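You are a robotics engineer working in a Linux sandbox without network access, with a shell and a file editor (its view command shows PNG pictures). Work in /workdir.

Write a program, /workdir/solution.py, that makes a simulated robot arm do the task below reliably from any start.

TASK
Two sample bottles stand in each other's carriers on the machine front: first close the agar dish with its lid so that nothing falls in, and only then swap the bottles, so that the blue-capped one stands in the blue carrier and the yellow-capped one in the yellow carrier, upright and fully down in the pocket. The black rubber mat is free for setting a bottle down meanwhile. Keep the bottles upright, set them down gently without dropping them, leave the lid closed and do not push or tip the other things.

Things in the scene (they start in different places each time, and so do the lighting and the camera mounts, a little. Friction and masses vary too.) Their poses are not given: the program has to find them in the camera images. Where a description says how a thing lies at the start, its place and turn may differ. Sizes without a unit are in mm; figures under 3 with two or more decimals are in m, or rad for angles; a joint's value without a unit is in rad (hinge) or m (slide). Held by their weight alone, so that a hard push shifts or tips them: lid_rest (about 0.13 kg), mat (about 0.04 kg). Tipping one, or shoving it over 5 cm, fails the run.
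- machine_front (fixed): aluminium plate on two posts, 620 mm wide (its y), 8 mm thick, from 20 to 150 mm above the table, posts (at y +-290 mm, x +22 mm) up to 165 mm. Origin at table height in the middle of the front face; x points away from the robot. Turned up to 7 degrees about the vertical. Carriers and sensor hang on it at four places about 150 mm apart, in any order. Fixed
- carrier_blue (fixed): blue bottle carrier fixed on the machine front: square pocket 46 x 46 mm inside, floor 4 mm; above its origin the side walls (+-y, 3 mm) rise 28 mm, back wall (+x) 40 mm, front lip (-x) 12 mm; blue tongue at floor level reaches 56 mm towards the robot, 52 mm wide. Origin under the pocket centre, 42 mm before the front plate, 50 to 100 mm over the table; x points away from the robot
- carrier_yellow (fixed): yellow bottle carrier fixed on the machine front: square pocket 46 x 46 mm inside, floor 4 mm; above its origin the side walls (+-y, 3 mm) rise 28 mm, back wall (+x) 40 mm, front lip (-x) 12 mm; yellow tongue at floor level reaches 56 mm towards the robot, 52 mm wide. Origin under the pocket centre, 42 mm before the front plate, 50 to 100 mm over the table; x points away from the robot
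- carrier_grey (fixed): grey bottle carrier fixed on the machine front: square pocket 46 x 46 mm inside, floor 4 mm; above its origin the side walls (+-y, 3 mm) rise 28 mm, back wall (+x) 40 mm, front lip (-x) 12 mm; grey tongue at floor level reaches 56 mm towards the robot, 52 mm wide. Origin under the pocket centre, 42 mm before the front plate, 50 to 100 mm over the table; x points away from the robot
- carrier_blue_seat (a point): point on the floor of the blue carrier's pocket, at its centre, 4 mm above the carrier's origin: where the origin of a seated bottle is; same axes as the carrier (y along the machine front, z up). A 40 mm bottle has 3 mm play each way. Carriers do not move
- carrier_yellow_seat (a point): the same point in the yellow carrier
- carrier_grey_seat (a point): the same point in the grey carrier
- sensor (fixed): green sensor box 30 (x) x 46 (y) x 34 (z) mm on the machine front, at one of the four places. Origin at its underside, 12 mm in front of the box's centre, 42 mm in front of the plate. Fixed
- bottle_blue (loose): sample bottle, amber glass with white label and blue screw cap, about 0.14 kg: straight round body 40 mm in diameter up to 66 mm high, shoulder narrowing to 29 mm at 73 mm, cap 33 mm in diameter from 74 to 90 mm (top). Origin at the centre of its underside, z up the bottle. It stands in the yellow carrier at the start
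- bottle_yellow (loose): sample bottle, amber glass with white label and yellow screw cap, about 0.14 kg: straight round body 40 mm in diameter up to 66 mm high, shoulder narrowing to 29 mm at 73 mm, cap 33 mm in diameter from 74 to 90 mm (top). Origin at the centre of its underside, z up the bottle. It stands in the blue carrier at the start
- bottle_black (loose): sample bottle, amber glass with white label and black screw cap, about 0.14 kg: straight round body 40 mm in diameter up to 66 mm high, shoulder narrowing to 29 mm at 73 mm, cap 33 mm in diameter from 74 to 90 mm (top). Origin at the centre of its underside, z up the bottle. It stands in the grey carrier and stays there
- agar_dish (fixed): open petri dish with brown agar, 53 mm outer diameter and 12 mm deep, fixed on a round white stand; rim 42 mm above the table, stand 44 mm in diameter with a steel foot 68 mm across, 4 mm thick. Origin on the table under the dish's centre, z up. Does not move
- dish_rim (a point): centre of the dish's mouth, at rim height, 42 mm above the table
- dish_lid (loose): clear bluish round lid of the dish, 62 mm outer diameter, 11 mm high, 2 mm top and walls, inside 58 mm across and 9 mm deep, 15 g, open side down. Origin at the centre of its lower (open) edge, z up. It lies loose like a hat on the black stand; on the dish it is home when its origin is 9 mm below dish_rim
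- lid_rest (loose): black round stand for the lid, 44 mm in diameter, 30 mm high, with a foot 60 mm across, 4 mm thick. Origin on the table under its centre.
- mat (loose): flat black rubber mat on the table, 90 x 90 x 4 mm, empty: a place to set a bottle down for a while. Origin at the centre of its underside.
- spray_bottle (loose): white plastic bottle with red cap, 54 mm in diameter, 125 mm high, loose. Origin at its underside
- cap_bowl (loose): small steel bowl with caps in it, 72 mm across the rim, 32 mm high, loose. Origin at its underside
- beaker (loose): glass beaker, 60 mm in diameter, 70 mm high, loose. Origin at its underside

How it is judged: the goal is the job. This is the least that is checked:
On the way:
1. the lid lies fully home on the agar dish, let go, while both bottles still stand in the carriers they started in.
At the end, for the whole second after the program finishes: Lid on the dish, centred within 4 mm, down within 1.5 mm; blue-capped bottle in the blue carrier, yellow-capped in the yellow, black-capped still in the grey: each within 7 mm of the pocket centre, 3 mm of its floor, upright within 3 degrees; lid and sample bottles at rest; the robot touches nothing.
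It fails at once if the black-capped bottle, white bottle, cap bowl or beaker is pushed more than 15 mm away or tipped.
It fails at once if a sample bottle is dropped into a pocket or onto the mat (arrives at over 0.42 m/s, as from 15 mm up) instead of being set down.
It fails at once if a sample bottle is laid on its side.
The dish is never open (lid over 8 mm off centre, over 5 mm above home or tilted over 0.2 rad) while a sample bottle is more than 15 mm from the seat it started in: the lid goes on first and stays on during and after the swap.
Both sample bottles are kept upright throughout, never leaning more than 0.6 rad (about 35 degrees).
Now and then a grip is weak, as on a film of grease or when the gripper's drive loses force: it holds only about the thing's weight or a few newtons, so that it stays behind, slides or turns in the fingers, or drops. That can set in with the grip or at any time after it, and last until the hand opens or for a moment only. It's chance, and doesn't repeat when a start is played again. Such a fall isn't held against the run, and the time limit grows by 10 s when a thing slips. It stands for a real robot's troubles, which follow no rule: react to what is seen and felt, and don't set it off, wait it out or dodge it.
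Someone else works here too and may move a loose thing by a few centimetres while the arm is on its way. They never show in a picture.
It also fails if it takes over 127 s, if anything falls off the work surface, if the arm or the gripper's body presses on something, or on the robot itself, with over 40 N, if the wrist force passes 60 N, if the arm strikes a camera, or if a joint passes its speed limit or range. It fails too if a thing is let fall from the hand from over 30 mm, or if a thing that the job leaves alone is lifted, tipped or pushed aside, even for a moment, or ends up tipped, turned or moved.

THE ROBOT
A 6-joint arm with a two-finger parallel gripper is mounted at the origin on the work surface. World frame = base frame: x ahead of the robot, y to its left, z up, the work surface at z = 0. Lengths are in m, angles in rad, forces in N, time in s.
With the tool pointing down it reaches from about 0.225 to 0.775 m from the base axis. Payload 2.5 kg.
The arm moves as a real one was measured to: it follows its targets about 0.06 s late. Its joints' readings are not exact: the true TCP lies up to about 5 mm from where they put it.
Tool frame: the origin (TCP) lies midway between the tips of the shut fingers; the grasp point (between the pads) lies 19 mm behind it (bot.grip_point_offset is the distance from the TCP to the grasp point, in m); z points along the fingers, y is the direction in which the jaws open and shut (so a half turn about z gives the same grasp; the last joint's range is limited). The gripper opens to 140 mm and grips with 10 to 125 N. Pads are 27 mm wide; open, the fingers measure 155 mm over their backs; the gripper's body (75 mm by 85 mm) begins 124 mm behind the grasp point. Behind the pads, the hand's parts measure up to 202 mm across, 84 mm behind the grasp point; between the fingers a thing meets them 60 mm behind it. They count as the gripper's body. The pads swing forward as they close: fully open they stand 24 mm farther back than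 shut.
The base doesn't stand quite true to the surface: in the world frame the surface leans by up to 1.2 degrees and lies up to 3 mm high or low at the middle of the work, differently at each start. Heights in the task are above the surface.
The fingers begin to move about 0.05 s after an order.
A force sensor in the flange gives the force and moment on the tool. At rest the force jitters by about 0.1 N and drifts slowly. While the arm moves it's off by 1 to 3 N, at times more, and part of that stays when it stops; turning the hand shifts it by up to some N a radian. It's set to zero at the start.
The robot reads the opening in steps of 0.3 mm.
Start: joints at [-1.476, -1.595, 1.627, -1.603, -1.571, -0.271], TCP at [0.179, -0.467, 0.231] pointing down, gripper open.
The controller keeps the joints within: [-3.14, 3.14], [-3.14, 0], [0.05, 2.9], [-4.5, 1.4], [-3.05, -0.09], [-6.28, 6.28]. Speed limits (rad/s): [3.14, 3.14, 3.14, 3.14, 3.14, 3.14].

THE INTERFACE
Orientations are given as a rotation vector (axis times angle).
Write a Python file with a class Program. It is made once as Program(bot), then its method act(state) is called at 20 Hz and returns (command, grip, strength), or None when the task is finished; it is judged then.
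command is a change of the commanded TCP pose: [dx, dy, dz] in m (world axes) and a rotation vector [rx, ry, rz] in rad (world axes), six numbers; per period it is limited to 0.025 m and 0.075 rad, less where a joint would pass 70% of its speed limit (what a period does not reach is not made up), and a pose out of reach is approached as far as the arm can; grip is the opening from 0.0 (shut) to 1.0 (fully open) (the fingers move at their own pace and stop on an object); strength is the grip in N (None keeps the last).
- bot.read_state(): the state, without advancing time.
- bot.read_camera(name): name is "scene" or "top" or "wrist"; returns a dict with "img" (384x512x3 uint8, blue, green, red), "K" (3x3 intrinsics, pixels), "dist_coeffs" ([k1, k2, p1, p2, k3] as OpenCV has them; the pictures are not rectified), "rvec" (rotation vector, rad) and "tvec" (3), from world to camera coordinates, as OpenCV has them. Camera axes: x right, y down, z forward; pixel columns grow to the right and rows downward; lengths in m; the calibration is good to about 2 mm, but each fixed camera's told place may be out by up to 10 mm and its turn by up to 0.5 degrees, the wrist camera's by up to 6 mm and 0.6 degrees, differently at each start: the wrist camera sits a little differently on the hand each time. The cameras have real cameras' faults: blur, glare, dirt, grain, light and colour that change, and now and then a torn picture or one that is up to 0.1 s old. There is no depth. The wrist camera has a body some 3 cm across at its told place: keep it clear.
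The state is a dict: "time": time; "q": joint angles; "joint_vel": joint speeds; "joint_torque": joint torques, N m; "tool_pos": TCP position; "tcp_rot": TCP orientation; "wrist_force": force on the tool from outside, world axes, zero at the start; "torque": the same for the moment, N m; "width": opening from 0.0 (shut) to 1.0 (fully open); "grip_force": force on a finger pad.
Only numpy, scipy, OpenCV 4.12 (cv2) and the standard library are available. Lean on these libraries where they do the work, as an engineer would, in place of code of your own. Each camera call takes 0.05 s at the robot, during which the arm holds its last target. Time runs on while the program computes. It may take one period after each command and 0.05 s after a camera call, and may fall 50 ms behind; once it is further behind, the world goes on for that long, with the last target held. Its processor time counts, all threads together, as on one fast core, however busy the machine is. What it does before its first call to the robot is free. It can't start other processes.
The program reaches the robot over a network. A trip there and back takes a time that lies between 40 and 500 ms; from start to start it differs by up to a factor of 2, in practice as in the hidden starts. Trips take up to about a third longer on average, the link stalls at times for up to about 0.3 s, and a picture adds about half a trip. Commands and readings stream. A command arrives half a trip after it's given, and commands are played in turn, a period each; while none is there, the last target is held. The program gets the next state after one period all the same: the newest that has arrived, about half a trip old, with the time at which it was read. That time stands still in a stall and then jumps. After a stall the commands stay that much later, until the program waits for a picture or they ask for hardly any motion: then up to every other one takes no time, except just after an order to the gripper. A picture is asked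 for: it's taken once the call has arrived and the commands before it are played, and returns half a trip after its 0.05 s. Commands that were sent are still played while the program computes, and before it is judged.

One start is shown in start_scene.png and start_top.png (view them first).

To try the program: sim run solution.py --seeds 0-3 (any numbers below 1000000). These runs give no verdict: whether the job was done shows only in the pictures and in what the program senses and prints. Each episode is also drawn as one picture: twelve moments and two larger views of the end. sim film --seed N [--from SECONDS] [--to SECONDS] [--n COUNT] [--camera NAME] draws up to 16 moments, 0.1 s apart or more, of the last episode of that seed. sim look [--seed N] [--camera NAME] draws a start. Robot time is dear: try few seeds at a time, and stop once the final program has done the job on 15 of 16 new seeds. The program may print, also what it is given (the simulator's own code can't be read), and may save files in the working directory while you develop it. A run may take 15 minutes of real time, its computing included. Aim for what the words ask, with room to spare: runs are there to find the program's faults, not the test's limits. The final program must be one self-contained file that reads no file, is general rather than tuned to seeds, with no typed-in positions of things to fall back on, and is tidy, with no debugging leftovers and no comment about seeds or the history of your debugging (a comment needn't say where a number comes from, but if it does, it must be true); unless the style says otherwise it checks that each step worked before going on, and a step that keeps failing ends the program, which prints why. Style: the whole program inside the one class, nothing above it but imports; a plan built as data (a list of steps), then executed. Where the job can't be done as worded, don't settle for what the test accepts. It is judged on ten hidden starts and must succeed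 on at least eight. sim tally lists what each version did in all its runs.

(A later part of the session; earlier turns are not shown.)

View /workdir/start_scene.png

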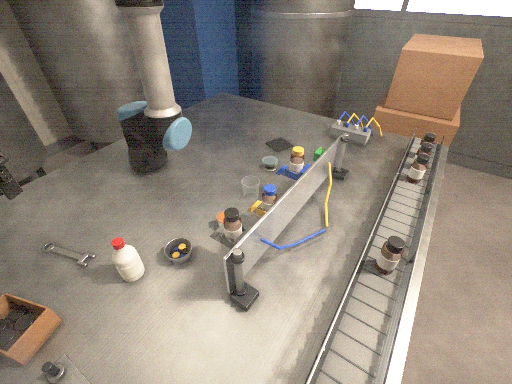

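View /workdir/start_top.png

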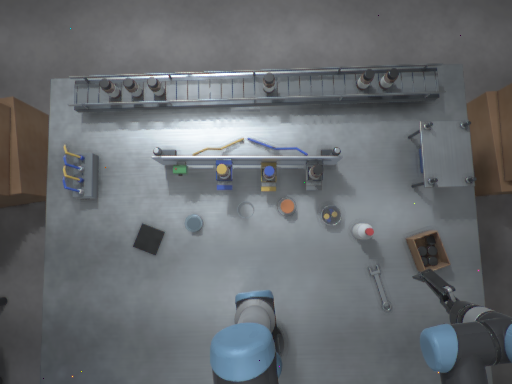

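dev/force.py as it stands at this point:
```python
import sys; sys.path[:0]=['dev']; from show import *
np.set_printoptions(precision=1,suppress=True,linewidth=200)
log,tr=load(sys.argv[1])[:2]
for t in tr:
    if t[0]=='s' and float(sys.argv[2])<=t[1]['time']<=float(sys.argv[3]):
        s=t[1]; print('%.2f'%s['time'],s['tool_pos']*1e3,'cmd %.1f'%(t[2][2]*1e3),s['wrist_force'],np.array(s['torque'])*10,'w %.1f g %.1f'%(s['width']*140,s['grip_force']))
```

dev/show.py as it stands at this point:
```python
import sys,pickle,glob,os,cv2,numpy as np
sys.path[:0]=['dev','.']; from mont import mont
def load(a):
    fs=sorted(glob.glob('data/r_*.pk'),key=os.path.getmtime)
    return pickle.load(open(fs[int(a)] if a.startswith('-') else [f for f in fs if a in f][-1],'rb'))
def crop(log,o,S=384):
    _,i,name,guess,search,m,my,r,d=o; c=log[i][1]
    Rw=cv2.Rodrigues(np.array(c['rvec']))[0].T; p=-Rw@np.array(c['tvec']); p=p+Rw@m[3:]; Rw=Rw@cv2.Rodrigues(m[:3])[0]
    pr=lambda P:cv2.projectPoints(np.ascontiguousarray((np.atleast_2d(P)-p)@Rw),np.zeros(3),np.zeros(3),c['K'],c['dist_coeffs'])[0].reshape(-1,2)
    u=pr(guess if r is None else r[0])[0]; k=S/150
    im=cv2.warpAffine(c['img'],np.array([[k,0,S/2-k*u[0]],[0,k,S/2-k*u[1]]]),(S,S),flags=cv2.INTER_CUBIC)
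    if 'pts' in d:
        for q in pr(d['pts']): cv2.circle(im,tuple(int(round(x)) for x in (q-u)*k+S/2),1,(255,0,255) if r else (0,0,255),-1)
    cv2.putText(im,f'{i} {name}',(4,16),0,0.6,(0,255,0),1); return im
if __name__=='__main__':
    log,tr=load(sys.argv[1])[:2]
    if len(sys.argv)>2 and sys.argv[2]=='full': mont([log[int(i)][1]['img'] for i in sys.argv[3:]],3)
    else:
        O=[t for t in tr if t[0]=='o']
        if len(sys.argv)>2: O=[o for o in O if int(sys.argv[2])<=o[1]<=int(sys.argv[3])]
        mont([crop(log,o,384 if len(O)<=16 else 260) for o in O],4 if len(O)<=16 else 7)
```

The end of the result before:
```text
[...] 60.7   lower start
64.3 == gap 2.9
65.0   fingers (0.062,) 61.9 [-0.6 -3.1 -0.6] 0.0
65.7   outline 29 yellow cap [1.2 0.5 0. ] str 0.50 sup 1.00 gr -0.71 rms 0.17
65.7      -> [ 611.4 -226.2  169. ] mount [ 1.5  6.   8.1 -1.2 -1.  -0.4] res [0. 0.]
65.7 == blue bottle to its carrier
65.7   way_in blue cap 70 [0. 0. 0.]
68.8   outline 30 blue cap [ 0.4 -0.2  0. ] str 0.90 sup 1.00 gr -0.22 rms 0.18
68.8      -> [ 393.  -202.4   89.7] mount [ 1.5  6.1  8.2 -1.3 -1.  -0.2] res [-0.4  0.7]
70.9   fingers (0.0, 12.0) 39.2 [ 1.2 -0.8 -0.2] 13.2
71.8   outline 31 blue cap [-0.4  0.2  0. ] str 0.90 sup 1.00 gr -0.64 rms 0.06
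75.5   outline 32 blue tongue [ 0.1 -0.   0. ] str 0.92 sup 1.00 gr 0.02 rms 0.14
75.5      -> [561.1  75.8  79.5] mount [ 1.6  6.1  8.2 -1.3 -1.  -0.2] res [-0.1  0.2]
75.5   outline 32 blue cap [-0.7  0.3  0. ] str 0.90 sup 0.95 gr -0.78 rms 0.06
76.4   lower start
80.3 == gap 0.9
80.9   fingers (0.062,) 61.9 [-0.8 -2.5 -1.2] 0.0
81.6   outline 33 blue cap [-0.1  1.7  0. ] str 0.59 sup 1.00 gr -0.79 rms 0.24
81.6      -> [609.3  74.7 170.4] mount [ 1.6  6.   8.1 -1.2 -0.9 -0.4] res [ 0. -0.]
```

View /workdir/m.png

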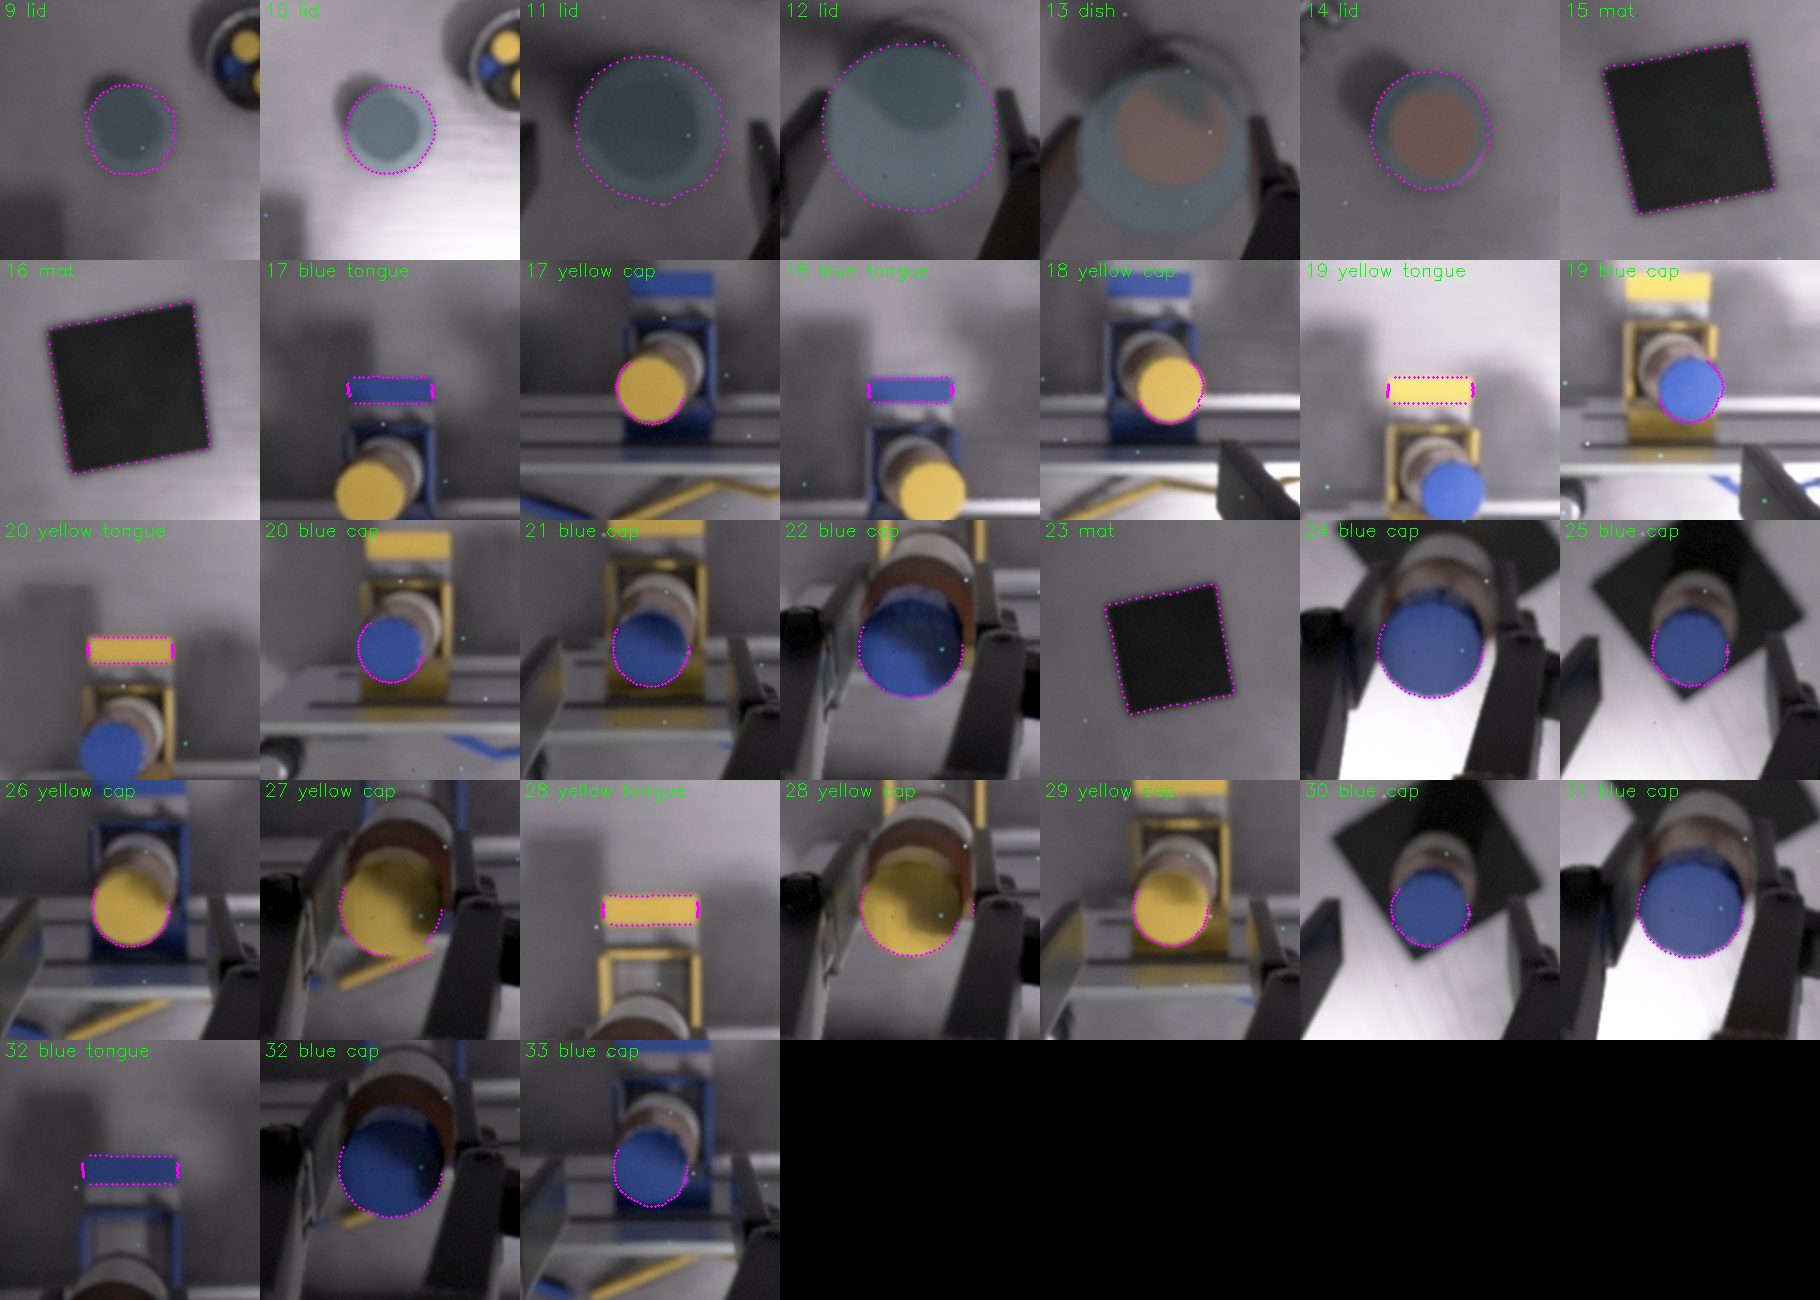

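```bash
cd /workdir; python3 dev/force.py -1 24.6 26.0; echo; python3 dev/force.py -1 55.3 57; echo;  python3 dev/force.py -1 63.6 65.1
cat > dev/kin.py <<'E'
import sys; sys.path[:0]=['dev','.']; from show import *
from scipy.optimize import least_squares
from scipy.spatial.transform import Rotation as R
np.set_printoptions(precision=1,suppress=True,linewidth=200)
d=[.1625,0,0,.1333,.0997,.0996];a=[0,-.425,-.3922,0,0,0];al=[np.pi/2,0,0,np.pi/2,-np.pi/2,0]
def frames(q):
    T=np.diag([-1.,-1,1,1]);F=[]
    for i in range(6):
        F.append((T[:3,2].copy(),T[:3,3].copy())); c,s,ca,sa=np.cos(q[i]),np.sin(q[i]),np.cos(al[i]),np.sin(al[i])
        T=T@np.array([[c,-s*ca,s*sa,a[i]*c],[s,c*ca,-c*sa,a[i]*s],[0,sa,ca,d[i]],[0,0,0,1]])
    return F,T
for run in sys.argv[1:]:
  log,tr,S,place,mount=load(run)
  print(frames(log[0][2]['q'])[1][:3,3]*1e3,log[0][2]['tool_pos']*1e3)
  obs=[];dirs=np.zeros(6);last=None;D={}
  for t in tr:
    if t[0]=='s':
        q=np.array(t[1]['q'])
        if last is None: last=q.copy()
        m=np.abs(q-last)>0.002; dirs[m]=np.sign(q-last)[m]; last[m]=q[m]
    else: D[t[1]]=dirs.copy()
  ver={}
  for o in tr:
    if o[0]!='o' or o[7] is None: continue
    _,i,name,guess,search,m,my,r,dd=o; c,st=log[i][1:]
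    if st['width']<0.45 and st['grip_force']>1 and ('cap' in name or name=='lid'): ver[name]=i; continue
    Rw=cv2.Rodrigues(np.array(c['rvec']))[0].T; p=-Rw@np.array(c['tvec']); l=(r[0]-p-Rw@m[3:])@(Rw@cv2.Rodrigues(m[:3])[0])
    obs.append((name+str(ver.get(name,'')),Rw,p,l[:2]/l[2],frames(st['q'])[0],D[i],r[0],i,np.array(st['joint_torque'])))
  names=sorted({o[0] for o in obs}); P0=np.array([np.mean([o[6] for o in obs if o[0]==n],0) for n in names])
  for label,sq,sb,sf in [('plain',0,0,0),('offs',.004,0,0),('lash',0,.001,0),('both',.004,.001,0),('all',.004,.001,.01)]:
    def f(x):
        out=[]
        for n,Rw,p,ray,F,dr,_,_,tq in obs:
            dq=x[6:12]*sq+x[12:18]*sb*dr; w=sum(z*e for (z,o),e in zip(F,dq)); v=sum(np.cross(z,p-o)*e for (z,o),e in zip(F,dq))
            R2=cv2.Rodrigues(w)[0]@Rw; k=names.index(n)
            l=((P0[k]+x[19+3*k:22+3*k]*.01-p-v)@R2-x[3:6]*.003)@cv2.Rodrigues(x[:3]*.006)[0]
            out+=list((l[:2]/l[2]*(1+sf*x[18])-ray)/.0005)
        return np.r_[out,x]
    r=least_squares(f,np.zeros(19+3*len(names))); x=r.x; res=r.fun[:2*len(obs)]*.5
    print(label,'cost %.1f'%r.cost,'mount',x[:3]*6,x[3:6]*3,'dq',x[6:12]*sq*1e3,'lash',x[12:18]*sb*1e3,'f',x[18]*sf*1e3,'dish',(P0+x[19:].reshape(-1,3)*.01)[names.index('dish')]*1e3)
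    print('   ',res)
E
python3 dev/kin.py -2 -1
```

```text
24.61 [ 323.3 -356.7   34. ] cmd 30.3 [-0.2 -2.4 -0.9] [-0.3 -0.1  0.3] w 61.4 g 10.8
24.67 [ 323.3 -356.7   34. ] cmd 29.6 [ 0.2 -2.8 -0.4] [-0.3 -0.2  0.2] w 61.4 g 10.8
24.72 [ 323.3 -356.8   33.5] cmd 28.8 [-0.1 -2.9 -0.7] [-0.4 -0.   0.3] w 61.4 g 10.8
24.77 [ 323.3 -356.8   32.8] cmd 28.1 [-0.2 -3.2 -1.2] [-0.4 -0.1  0.1] w 61.4 g 10.8
24.82 [ 323.3 -356.7   32. ] cmd 27.3 [-0.3 -2.3 -1.2] [-0.4 -0.1  0.2] w 61.4 g 10.8
24.87 [ 323.3 -356.7   31.3] cmd 26.6 [-0.4 -2.3 -1.1] [-0.4 -0.1  0.2] w 61.4 g 10.8
24.90 [ 323.3 -356.7   30.8] cmd 25.8 [-0.3 -2.3 -0.7] [-0.4 -0.1  0.2] w 61.4 g 10.8
24.96 [ 323.3 -356.7   29.9] cmd 25.1 [-0.7 -2.5 -0.4] [-0.3 -0.2  0.2] w 61.4 g 10.8
25.00 [ 323.3 -356.7   29.3] cmd 24.3 [-0.5 -1.6 -0.7] [-0.4 -0.1  0.3] w 61.4 g 10.8
25.02 [ 323.3 -356.7   28.9] cmd 23.6 [-0.2 -1.4 -0.7] [-0.2 -0.1  0.1] w 61.4 g 10.8
25.12 [ 323.3 -356.7   27.5] cmd 22.8 [-0.7 -1.4 -1.1] [-0.2  0.   0. ] w 61.4 g 10.8
25.16 [ 323.3 -356.7   27. ] cmd 22.6 [-0.7 -2.1 -0.9] [-0.2  0.1  0.2] w 61.4 g 10.8
25.21 [ 323.3 -356.8   26.3] cmd 22.3 [-1.3 -1.8  3.2] [2.4 2.1 0.4] w 61.4 g 11.0
25.24 [ 323.3 -356.8   25.9] cmd 25.9 [-1.4 -0.5  4.5] [4.6 3.1 0.6] w 61.4 g 11.1
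25.29 [ 323.3 -356.9   25.3] cmd 25.9 [-1.2 -0.3  6.5] [6.6 4.2 0.8] w 61.4 g 11.2
25.35 [ 323.4 -356.9   24.5] cmd 25.9 [-1.8 -1.3  6.1] [6.7 3.7 0.7] w 61.4 g 11.1
25.41 [ 323.4 -356.9   23.6] cmd 25.9 [-1.9 -0.4  5.7] [6.6 3.8 0.8] w 61.4 g 10.8
25.46 [ 323.4 -356.8   23. ] cmd 25.9 [1.7 0.3 0. ] [ 8.5 -6.1  0.4] w 61.4 g 10.4
25.50 [ 323.4 -356.5   22.5] cmd 25.9 [ 0.4 -0.7 -1.3] [ 6.8 -3.2  0.3] w 61.4 g 10.4
25.56 [ 323.2 -356.2   23.7] cmd 25.9 [ 0.5 -0.8 -1.9] [ 4.6 -1.3  0.3] w 61.4 g 10.4
25.61 [ 323.3 -356.7   25.5] cmd 25.9 [-0.3 -3.1 -0.1] [-0.6 -0.3  0.3] w 65.5 g 0.0
25.67 [ 323.4 -356.8   26. ] cmd 25.9 [-0.2 -3.2 -0.6] [-0.4 -0.   0.2] w 77.3 g 0.0
25.71 [ 323.3 -356.8   26. ] cmd 25.9 [-0.5 -3.3 -0.8] [-0.3 -0.   0.3] w 77.8 g 0.0
25.74 [ 323.3 -356.8   25.9] cmd 25.9 [-0.6 -2.6 -0.7] [-0.5  0.1  0.2] w 78.1 g 0.0
25.82 [ 323.3 -356.7   25.9] cmd 25.9 [-0.4 -3.  -1. ] [-0.3  0.   0.1] w 78.1 g 0.0
25.85 [ 323.3 -356.7   25.9] cmd 27.7 [-0.4 -3.  -0.6] [-0.3 -0.1  0.1] w 78.1 g 0.0
25.91 [ 323.3 -356.7   25.9] cmd 33.0 [-0.2 -3.  -0.6] [-0.5 -0.   0.2] w 78.1 g 0.0
25.97 [ 323.3 -356.7   25.9] cmd 41.5 [-0.1 -2.8 -0.8] [-0.4 -0.1  0.3] w 78.1 g 0.0

55.33 [606.8  76.3 129.3] cmd 115.8 [-0.3 -3.   0.3] [-0.5 -0.2  0.2] w 61.9 g 0.0
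55.39 [606.7  76.3 124.5] cmd 115.8 [-0.5 -2.4 -1.5] [-0.4 -0.4  0.2] w 61.9 g 0.0
55.44 [606.7  76.3 121.1] cmd 115.8 [-1.3 -1.7 -1. ] [-0.4 -0.3  0.1] w 61.9 g 0.0
55.49 [606.7  76.3 118.5] cmd 115.8 [-1.1 -3.2 -1.8] [-0.4 -0.1  0.3] w 61.9 g 0.0
55.52 [606.7  76.3 117.3] cmd 115.8 [-1.2 -2.5 -1.5] [-0.5 -0.3  0.1] w 61.9 g 0.0
55.58 [606.7  76.3 116. ] cmd 115.8 [-0.7 -2.6 -0.8] [-0.5 -0.2  0.3] w 61.9 g 0.0
55.63 [606.7  76.3 115.7] cmd 115.8 [-0.9 -2.7 -0.3] [-0.5 -0.2  0.2] w 58.1 g 0.0
55.68 [606.8  76.3 115.7] cmd 115.8 [-0.9 -2.7 -0. ] [-0.3 -0.1  0.1] w 46.0 g 0.0
55.74 [606.9  76.3 115.9] cmd 115.8 [-0.6 -2.1 -1.4] [ 1.6 -0.5  0.2] w 38.9 g 14.4
55.78 [606.9  76.3 115.9] cmd 115.8 [-0.9 -2.8  1.4] [-0.1 -0.4  0.3] w 38.9 g 14.6
55.84 [606.9  76.3 115.9] cmd 115.8 [-0.7 -2.9  1.2] [-0.  -0.5  0.2] w 38.9 g 14.6
55.88 [606.9  76.3 115.9] cmd 116.4 [-0.5 -3.   0.9] [-0.2 -0.5  0.3] w 38.9 g 14.6
55.92 [606.9  76.3 115.9] cmd 118.1 [-0.5 -2.9  1.3] [-0.  -0.5  0.4] w 38.9 g 14.6
55.98 [606.9  76.3 115.9] cmd 120.8 [-1.  -2.8  0.8] [ 0.  -0.6  0.2] w 38.9 g 14.6
56.04 [606.9  76.3 115.9] cmd 124.6 [-0.7 -3.   0.8] [-0.1 -0.5  0.2] w 38.9 g 14.6
56.09 [606.9  76.3 115.9] cmd 129.1 [-0.7 -2.8  1.1] [-0.1 -0.5  0.2] w 38.9 g 14.6
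56.14 [606.9  76.3 115.9] cmd 134.3 [-0.4 -2.7  0.1] [-0.2 -1.3  0.2] w 38.9 g 14.5
56.19 [606.7  76.3 116.1] cmd 139.9 [-0.6 -2.9 -2.5] [-0.5 -0.2  0.2] w 38.9 g 14.4
56.23 [606.6  76.4 116.8] cmd 145.8 [ 0.1 -3.1 -3.5] [-0.5 -0.4  0.2] w 38.9 g 14.4
56.28 [606.6  76.3 118.8] cmd 151.6 [-0.6 -2.8 -3.8] [-0.6 -0.4  0.4] w 38.9 g 14.4
56.33 [606.6  76.3 121.9] cmd 157.3 [-0.3 -3.  -3.3] [-0.5 -0.6  0.2] w 38.9 g 14.4
56.38 [606.6  76.3 126. ] cmd 162.5 [-0.6 -3.3 -2.9] [-0.5 -0.6  0.3] w 38.9 g 14.4
56.44 [606.6  76.3 131.6] cmd 167.0 [-0.7 -2.6 -3.2] [-0.5 -0.4  0.3] w 38.9 g 14.4
56.48 [606.6  76.3 135.2] cmd 170.7 [-0.3 -2.7 -3. ] [-0.4 -0.4  0. ] w 38.9 g 14.4
56.52 [606.7  76.3 140.9] cmd 173.5 [-1.1 -2.2 -3.5] [-0.5 -0.4  0.1] w 38.9 g 14.4
56.58 [606.7  76.3 146.8] cmd 175.2 [-0.9 -1.  -1.8] [-0.3 -0.4  0.1] w 38.9 g 14.4
56.63 [606.8  76.3 153.5] cmd 175.8 [-1.6 -1.6 -2.2] [-0.3 -0.3  0.3] w 38.9 g 14.4
56.66 [606.8  76.3 156.3] cmd 175.8 [-1.4 -2.3 -1.6] [-0.4 -0.3  0.2] w 38.9 g 14.4
56.74 [606.8  76.3 164.8] cmd 175.8 [-0.4 -3.1 -1.7] [-0.5 -0.2  0.1] w 38.9 g 14.4
56.78 [606.8  76.3 168.3] cmd 175.8 [-0.2 -3.5 -2.4] [-0.5 -0.2  0.2] w 38.9 g 14.4
56.83 [606.9  76.3 171.2] cmd 175.8 [-0.3 -2.8 -2.7] [-0.5 -0.3  0.2] w 38.9 g 14.4
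56.85 [606.9  76.3 172.6] cmd 175.8 [ 0.1 -3.3 -2.7] [-0.4 -0.4  0.1] w 38.9 g 14.4
56.92 [606.9  76.3 175.2] cmd 177.4 [-0.1 -2.6 -2.3] [-0.6 -0.6  0.3] w 38.9 g 14.4

63.63 [ 612.4 -225.6  121.8] cmd 115.8 [-0.8 -1.8 -2.5] [-0.3 -0.3  0.1] w 38.9 g 14.6
63.68 [ 612.4 -225.6  121.1] cmd 115.6 [-0.9 -2.6 -2.2] [-0.4 -0.1  0.1] w 38.9 g 14.6
63.74 [ 612.4 -225.6  120.2] cmd 115.3 [-0.6 -2.6 -2.8] [-0.4 -0.2  0.2] w 38.9 g 14.6
63.76 [ 612.4 -225.6  120. ] cmd 115.1 [ 0.  -2.7 -2.7] [-0.6 -0.4  0.3] w 38.9 g 14.6
63.81 [ 612.4 -225.6  119.2] cmd 114.8 [-0.2 -2.4 -2.5] [-0.4 -0.2  0.2] w 38.9 g 14.6
63.89 [ 612.4 -225.6  118. ] cmd 114.6 [-0.4 -3.  -2.8] [-0.5 -0.2  0.2] w 38.9 g 14.6
63.94 [ 612.4 -225.6  117.2] cmd 114.3 [-0.2 -2.5 -3.3] [-0.4 -0.4  0.2] w 38.9 g 14.6
63.99 [ 612.4 -225.6  116.5] cmd 114.1 [-0.8 -2.4 -3.3] [-0.5 -0.2  0.1] w 38.9 g 14.6
64.01 [ 612.4 -225.6  116.2] cmd 113.8 [-1.  -2.7 -3.2] [-0.5 -0.3  0.3] w 38.9 g 14.6
64.09 [ 612.3 -225.6  115.5] cmd 113.6 [ 0.1 -2.7 -3.5] [-0.5 -0.4  0.3] w 38.9 g 14.6
64.14 [ 612.4 -225.6  115.3] cmd 113.3 [ 0.5 -2.9 -2.7] [-0.5 -0.4  0.1] w 38.9 g 14.6
64.17 [ 612.4 -225.6  115.2] cmd 113.1 [ 0.3 -3.1 -2.9] [-0.6 -0.3  0.2] w 38.9 g 14.6
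64.21 [ 612.4 -225.6  115. ] cmd 112.8 [-0.3 -2.5  0.1] [0.7 0.8 0.3] w 38.9 g 14.8
64.28 [ 612.5 -225.7  115. ] cmd 115.0 [-0.9 -2.1  3.3] [1.6 2.6 0.1] w 38.9 g 15.1
64.33 [ 612.6 -225.7  114.9] cmd 115.0 [-1.3 -2.3  5. ] [1.9 3.4 0.2] w 38.9 g 15.2
64.39 [ 612.7 -225.8  114.9] cmd 115.0 [-1.2 -2.2  7.6] [2.6 4.8 0.2] w 38.9 g 15.4
64.43 [ 612.8 -225.8  114.8] cmd 115.0 [-1.5 -2.2  9.4] [3.  5.7 0.1] w 38.9 g 15.6
64.48 [ 612.9 -225.9  114.8] cmd 115.0 [-2.1 -1.6 11.2] [3.5 6.5 0.1] w 38.9 g 15.7
64.54 [ 613.  -225.9  114.8] cmd 115.0 [-2.1 -1.5 13.8] [4.1 7.9 0.2] w 38.9 g 15.9
64.58 [ 613.  -226.   114.7] cmd 115.0 [-2.9 -1.3 15.5] [4.5 8.9 0.3] w 38.9 g 16.1
64.62 [ 613.1 -226.   114.7] cmd 115.0 [-3.4 -1.3 17.2] [5.2 9.8 0.2] w 38.9 g 16.2
64.69 [ 613. -226.  115.] cmd 115.0 [-0.  -3.5  1.6] [-4.1 -0.8  0.3] w 38.9 g 15.0
64.70 [ 612.9 -226.   115.1] cmd 115.0 [-0.8 -2.8 -1.2] [-2.  -0.3  0.3] w 38.9 g 14.8
64.75 [ 612.5 -225.7  115.1] cmd 115.0 [-0.7 -2.8 -0.8] [-0.4 -0.1  0.2] w 42.7 g 0.0
64.84 [ 612.5 -225.7  115.1] cmd 115.0 [-1.  -3.  -0.3] [-0.4 -0.2  0.2] w 61.4 g 0.0
64.89 [ 612.5 -225.7  115. ] cmd 115.0 [-0.5 -3.1 -0.5] [-0.4 -0.1  0.2] w 61.9 g 0.0
64.93 [ 612.5 -225.7  115. ] cmd 115.0 [-0.6 -2.8 -0.4] [-0.4 -0.2  0.2] w 61.9 g 0.0
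64.98 [ 612.5 -225.7  115. ] cmd 116.8 [-0.6 -3.1 -0.6] [-0.4 -0.   0.3] w 61.9 g 0.0
65.04 [ 612.5 -225.7  115. ] cmd 122.0 [-0.8 -3.1 -0.5] [-0.6 -0.1  0.3] w 61.9 g 0.0
65.09 [ 612.5 -225.7  115. ] cmd 130.2 [-0.7 -3.  -0.6] [-0.4 -0.1  0.3] w 61.9 g 0.0
[ 178.2 -466.9  475. ] [ 178.9 -466.9  231.2]
plain cost 35.6 mount [-5.8  0.1 -0.1] [-1.5 -7.4 -1.5] dq [-0. -0. -0. -0.  0.  0.] lash [ 0. -0.  0. -0.  0. -0.] f 0.0 dish [426.6   0.7  34.6]
    [-1.5  1.1  0.9 -0.5  0.3 -1.1 -0.2  1.   1.6 -1.2 -0.5  0.8 -0.5  0.6  1.3 -0.1 -1.3 -0.5]
offs cost 7.5 mount [ 2.5 -3.7 -4.4] [ 0.2 -4.1 -0.5] dq [-0.6  0.2  0.   4.   8.4 -1.6] lash [ 0. -0. -0.  0.  0.  0.] f 0.0 dish [425.8   5.1  36.1]
    [-0.2  0.  -0.1  0.  -0.1 -0.3  0.3 -0.2  0.4  0.1 -0.3  0.3 -0.2  0.4  0.7 -0.1 -0.4 -0.3]
lash cost 22.1 mount [-7.9 -0.3 -0.1] [-1.2 -8.3 -1.8] dq [ 0.  0.  0. -0.  0. -0.] lash [ 0.7 -0.7 -0.   0.5  0.  -0.5] f -0.0 dish [426.8   0.6  33.9]
    [-0.8  0.8  0.6 -0.4  0.9 -1.5 -0.5  0.6  0.2 -0.1 -0.3  1.1  0.2 -0.2  0.6 -0.4 -0.9  0. ]
both cost 5.5 mount [ 3.  -3.  -4.2] [-0.1 -4.  -0.5] dq [-0.6  0.4  0.6  4.1  7.7 -1.6] lash [ 0.4  0.2  0.1 -0.1  0.  -0.3] f 0.0 dish [425.2   4.9  35.7]
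    [-0.2  0.1  0.1 -0.   0.3 -0.3  0.1 -0.  -0.1 -0.  -0.2  0.4  0.   0.1  0.3 -0.1 -0.3 -0. ]
all cost 5.3 mount [ 2.7 -2.9 -4.3] [-0.1 -3.8 -0.3] dq [-0.6  0.5  0.5  3.9  7.9 -1.7] lash [ 0.3  0.1  0.  -0.1  0.  -0.2] f -3.8374850437650014 dish [425.3   5.   36.8]
    [-0.2  0.1  0.1 -0.   0.3 -0.3  0.  -0.  -0.1 -0.  -0.1  0.4  0.   0.   0.3 -0.1 -0.3 -0. ]
[ 178.1 -466.9  474.9] [ 178.9 -466.9  231.2]
plain cost 59.0 mount [0.8 7.1 8.8] [-1.8 -1.2 -0.6] dq [ 0. -0. -0. -0.  0. -0.] lash [-0. -0.  0. -0.  0. -0.] f -0.0 dish [ 323.2 -356.8   31.1]
    [-2.2 -0.8  1.4  0.9  0.8 -0.1 -2.  -1.   1.2  1.2  0.5 -1.4 -0.5  0.2  0.4  0.6  0.   0.  -0.5 -0.1 -0.5 -0.2  0.  -0.1  0.2  0.9 -0.1 -0.2  0.5  0.3 -0.  -0.2  0.4  0.6 -0.1  0.1  0.2  0.4 -0.5
 -0.8  1.4  0.4  0.1 -0.7 -0.6 -1.1  0.1  0.1  0.  -0.  -0.2  0.7  0.   0.3  0.   0. ]
offs cost 18.8 mount [1.5 6.3 2.6] [-1.  -0.7 -0.3] dq [-2.3 -1.2  2.5  2.4  7.1  0.4] lash [-0. -0.  0. -0. -0.  0.] f 0.0 dish [ 324.4 -353.5   31.3]
    [-0.1 -0.4  0.1  0.4 -0.1  0.2 -0.3  0.   0.5 -0.2 -0.3 -0.7 -0.   0.5  0.2 -0.  -0.  -0.  -0.2  0.3 -0.2 -0.2 -0.2  0.  -0.1  1.  -0.2 -0.3  0.3  0.2 -0.2 -0.3  0.2  0.4 -0.3  0.1 -0.2  0.4 -0.
 -0.7  0.5 -0.1  0.2 -0.8 -0.2 -1.1  0.5  0.1 -0.   0.  -0.2  0.8  0.3  0.2 -0.   0. ]
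lash cost 55.2 mount [0.9 7.6 8.9] [-1.9 -1.3 -0.7] dq [ 0. -0.  0. -0.  0.  0.] lash [ 0.1  0.3  0.  -0.1 -0.   1.4] f 0.0 dish [ 323.1 -356.8   30.6]
    [-2.  -0.2  1.3  0.6  0.6  0.  -1.9 -0.7  1.4  0.9  0.2 -1.5 -0.5  0.2  0.6  0.6  0.   0.  -0.6 -0.1 -0.6  0.   0.1 -0.3  0.2  0.8 -0.  -0.1  0.4  0.4 -0.1 -0.1  0.4  0.7 -0.2  0.   0.1  0.2 -0.4
 -0.8  1.6  0.2  0.3 -0.8 -0.6 -1.   0.3  0.1  0.  -0.  -0.3  0.8 -0.   0.3  0.  -0. ]
both cost 17.9 mount [1.9 6.1 2.3] [-0.9 -0.6 -0. ] dq [-2.3 -0.7  1.6  2.6  7.5  0.3] lash [-0.1  0.2  0.1  0.  -0.  -0.3] f 0.0 dish [ 324.7 -353.7   31.3]
    [-0.1 -0.4  0.2  0.4 -0.1  0.1 -0.3  0.1  0.5 -0.1 -0.3 -0.7  0.   0.5  0.2 -0.  -0.  -0.  -0.1  0.2 -0.1 -0.2 -0.3 -0.1 -0.1  0.9 -0.2 -0.3  0.2  0.1 -0.1 -0.4  0.2  0.4 -0.2  0.1 -0.   0.4 -0.2
 -0.6  0.3  0.   0.3 -0.9 -0.1 -0.9  0.3  0.2 -0.   0.  -0.3  0.9  0.4  0.4 -0.   0. ]
all cost 16.2 mount [0.5 6.4 2.4] [-1.  -0.6  1.5] dq [-2.3  0.   0.3  2.6  7.7  0.3] lash [-0.1  0.   0.1  0.   0.  -0.4] f -11.029955165465848 dish [ 325.2 -354.2   33.6]
    [-0.1 -0.2  0.1  0.2 -0.1  0.  -0.2  0.1  0.5 -0.1 -0.  -0.7 -0.1  0.4  0.2  0.1 -0.  -0.  -0.1  0.1 -0.1 -0.3 -0.3 -0.  -0.1  0.8 -0.2 -0.3  0.2  0.1 -0.1 -0.3  0.2  0.3 -0.2  0.2 -0.   0.3 -0.2
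 -0.6  0.3  0.2  0.2 -0.8 -0.1 -0.8  0.3  0.1 -0.  -0.  -0.3  0.8  0.4  0.3 -0.  -0. ]
```

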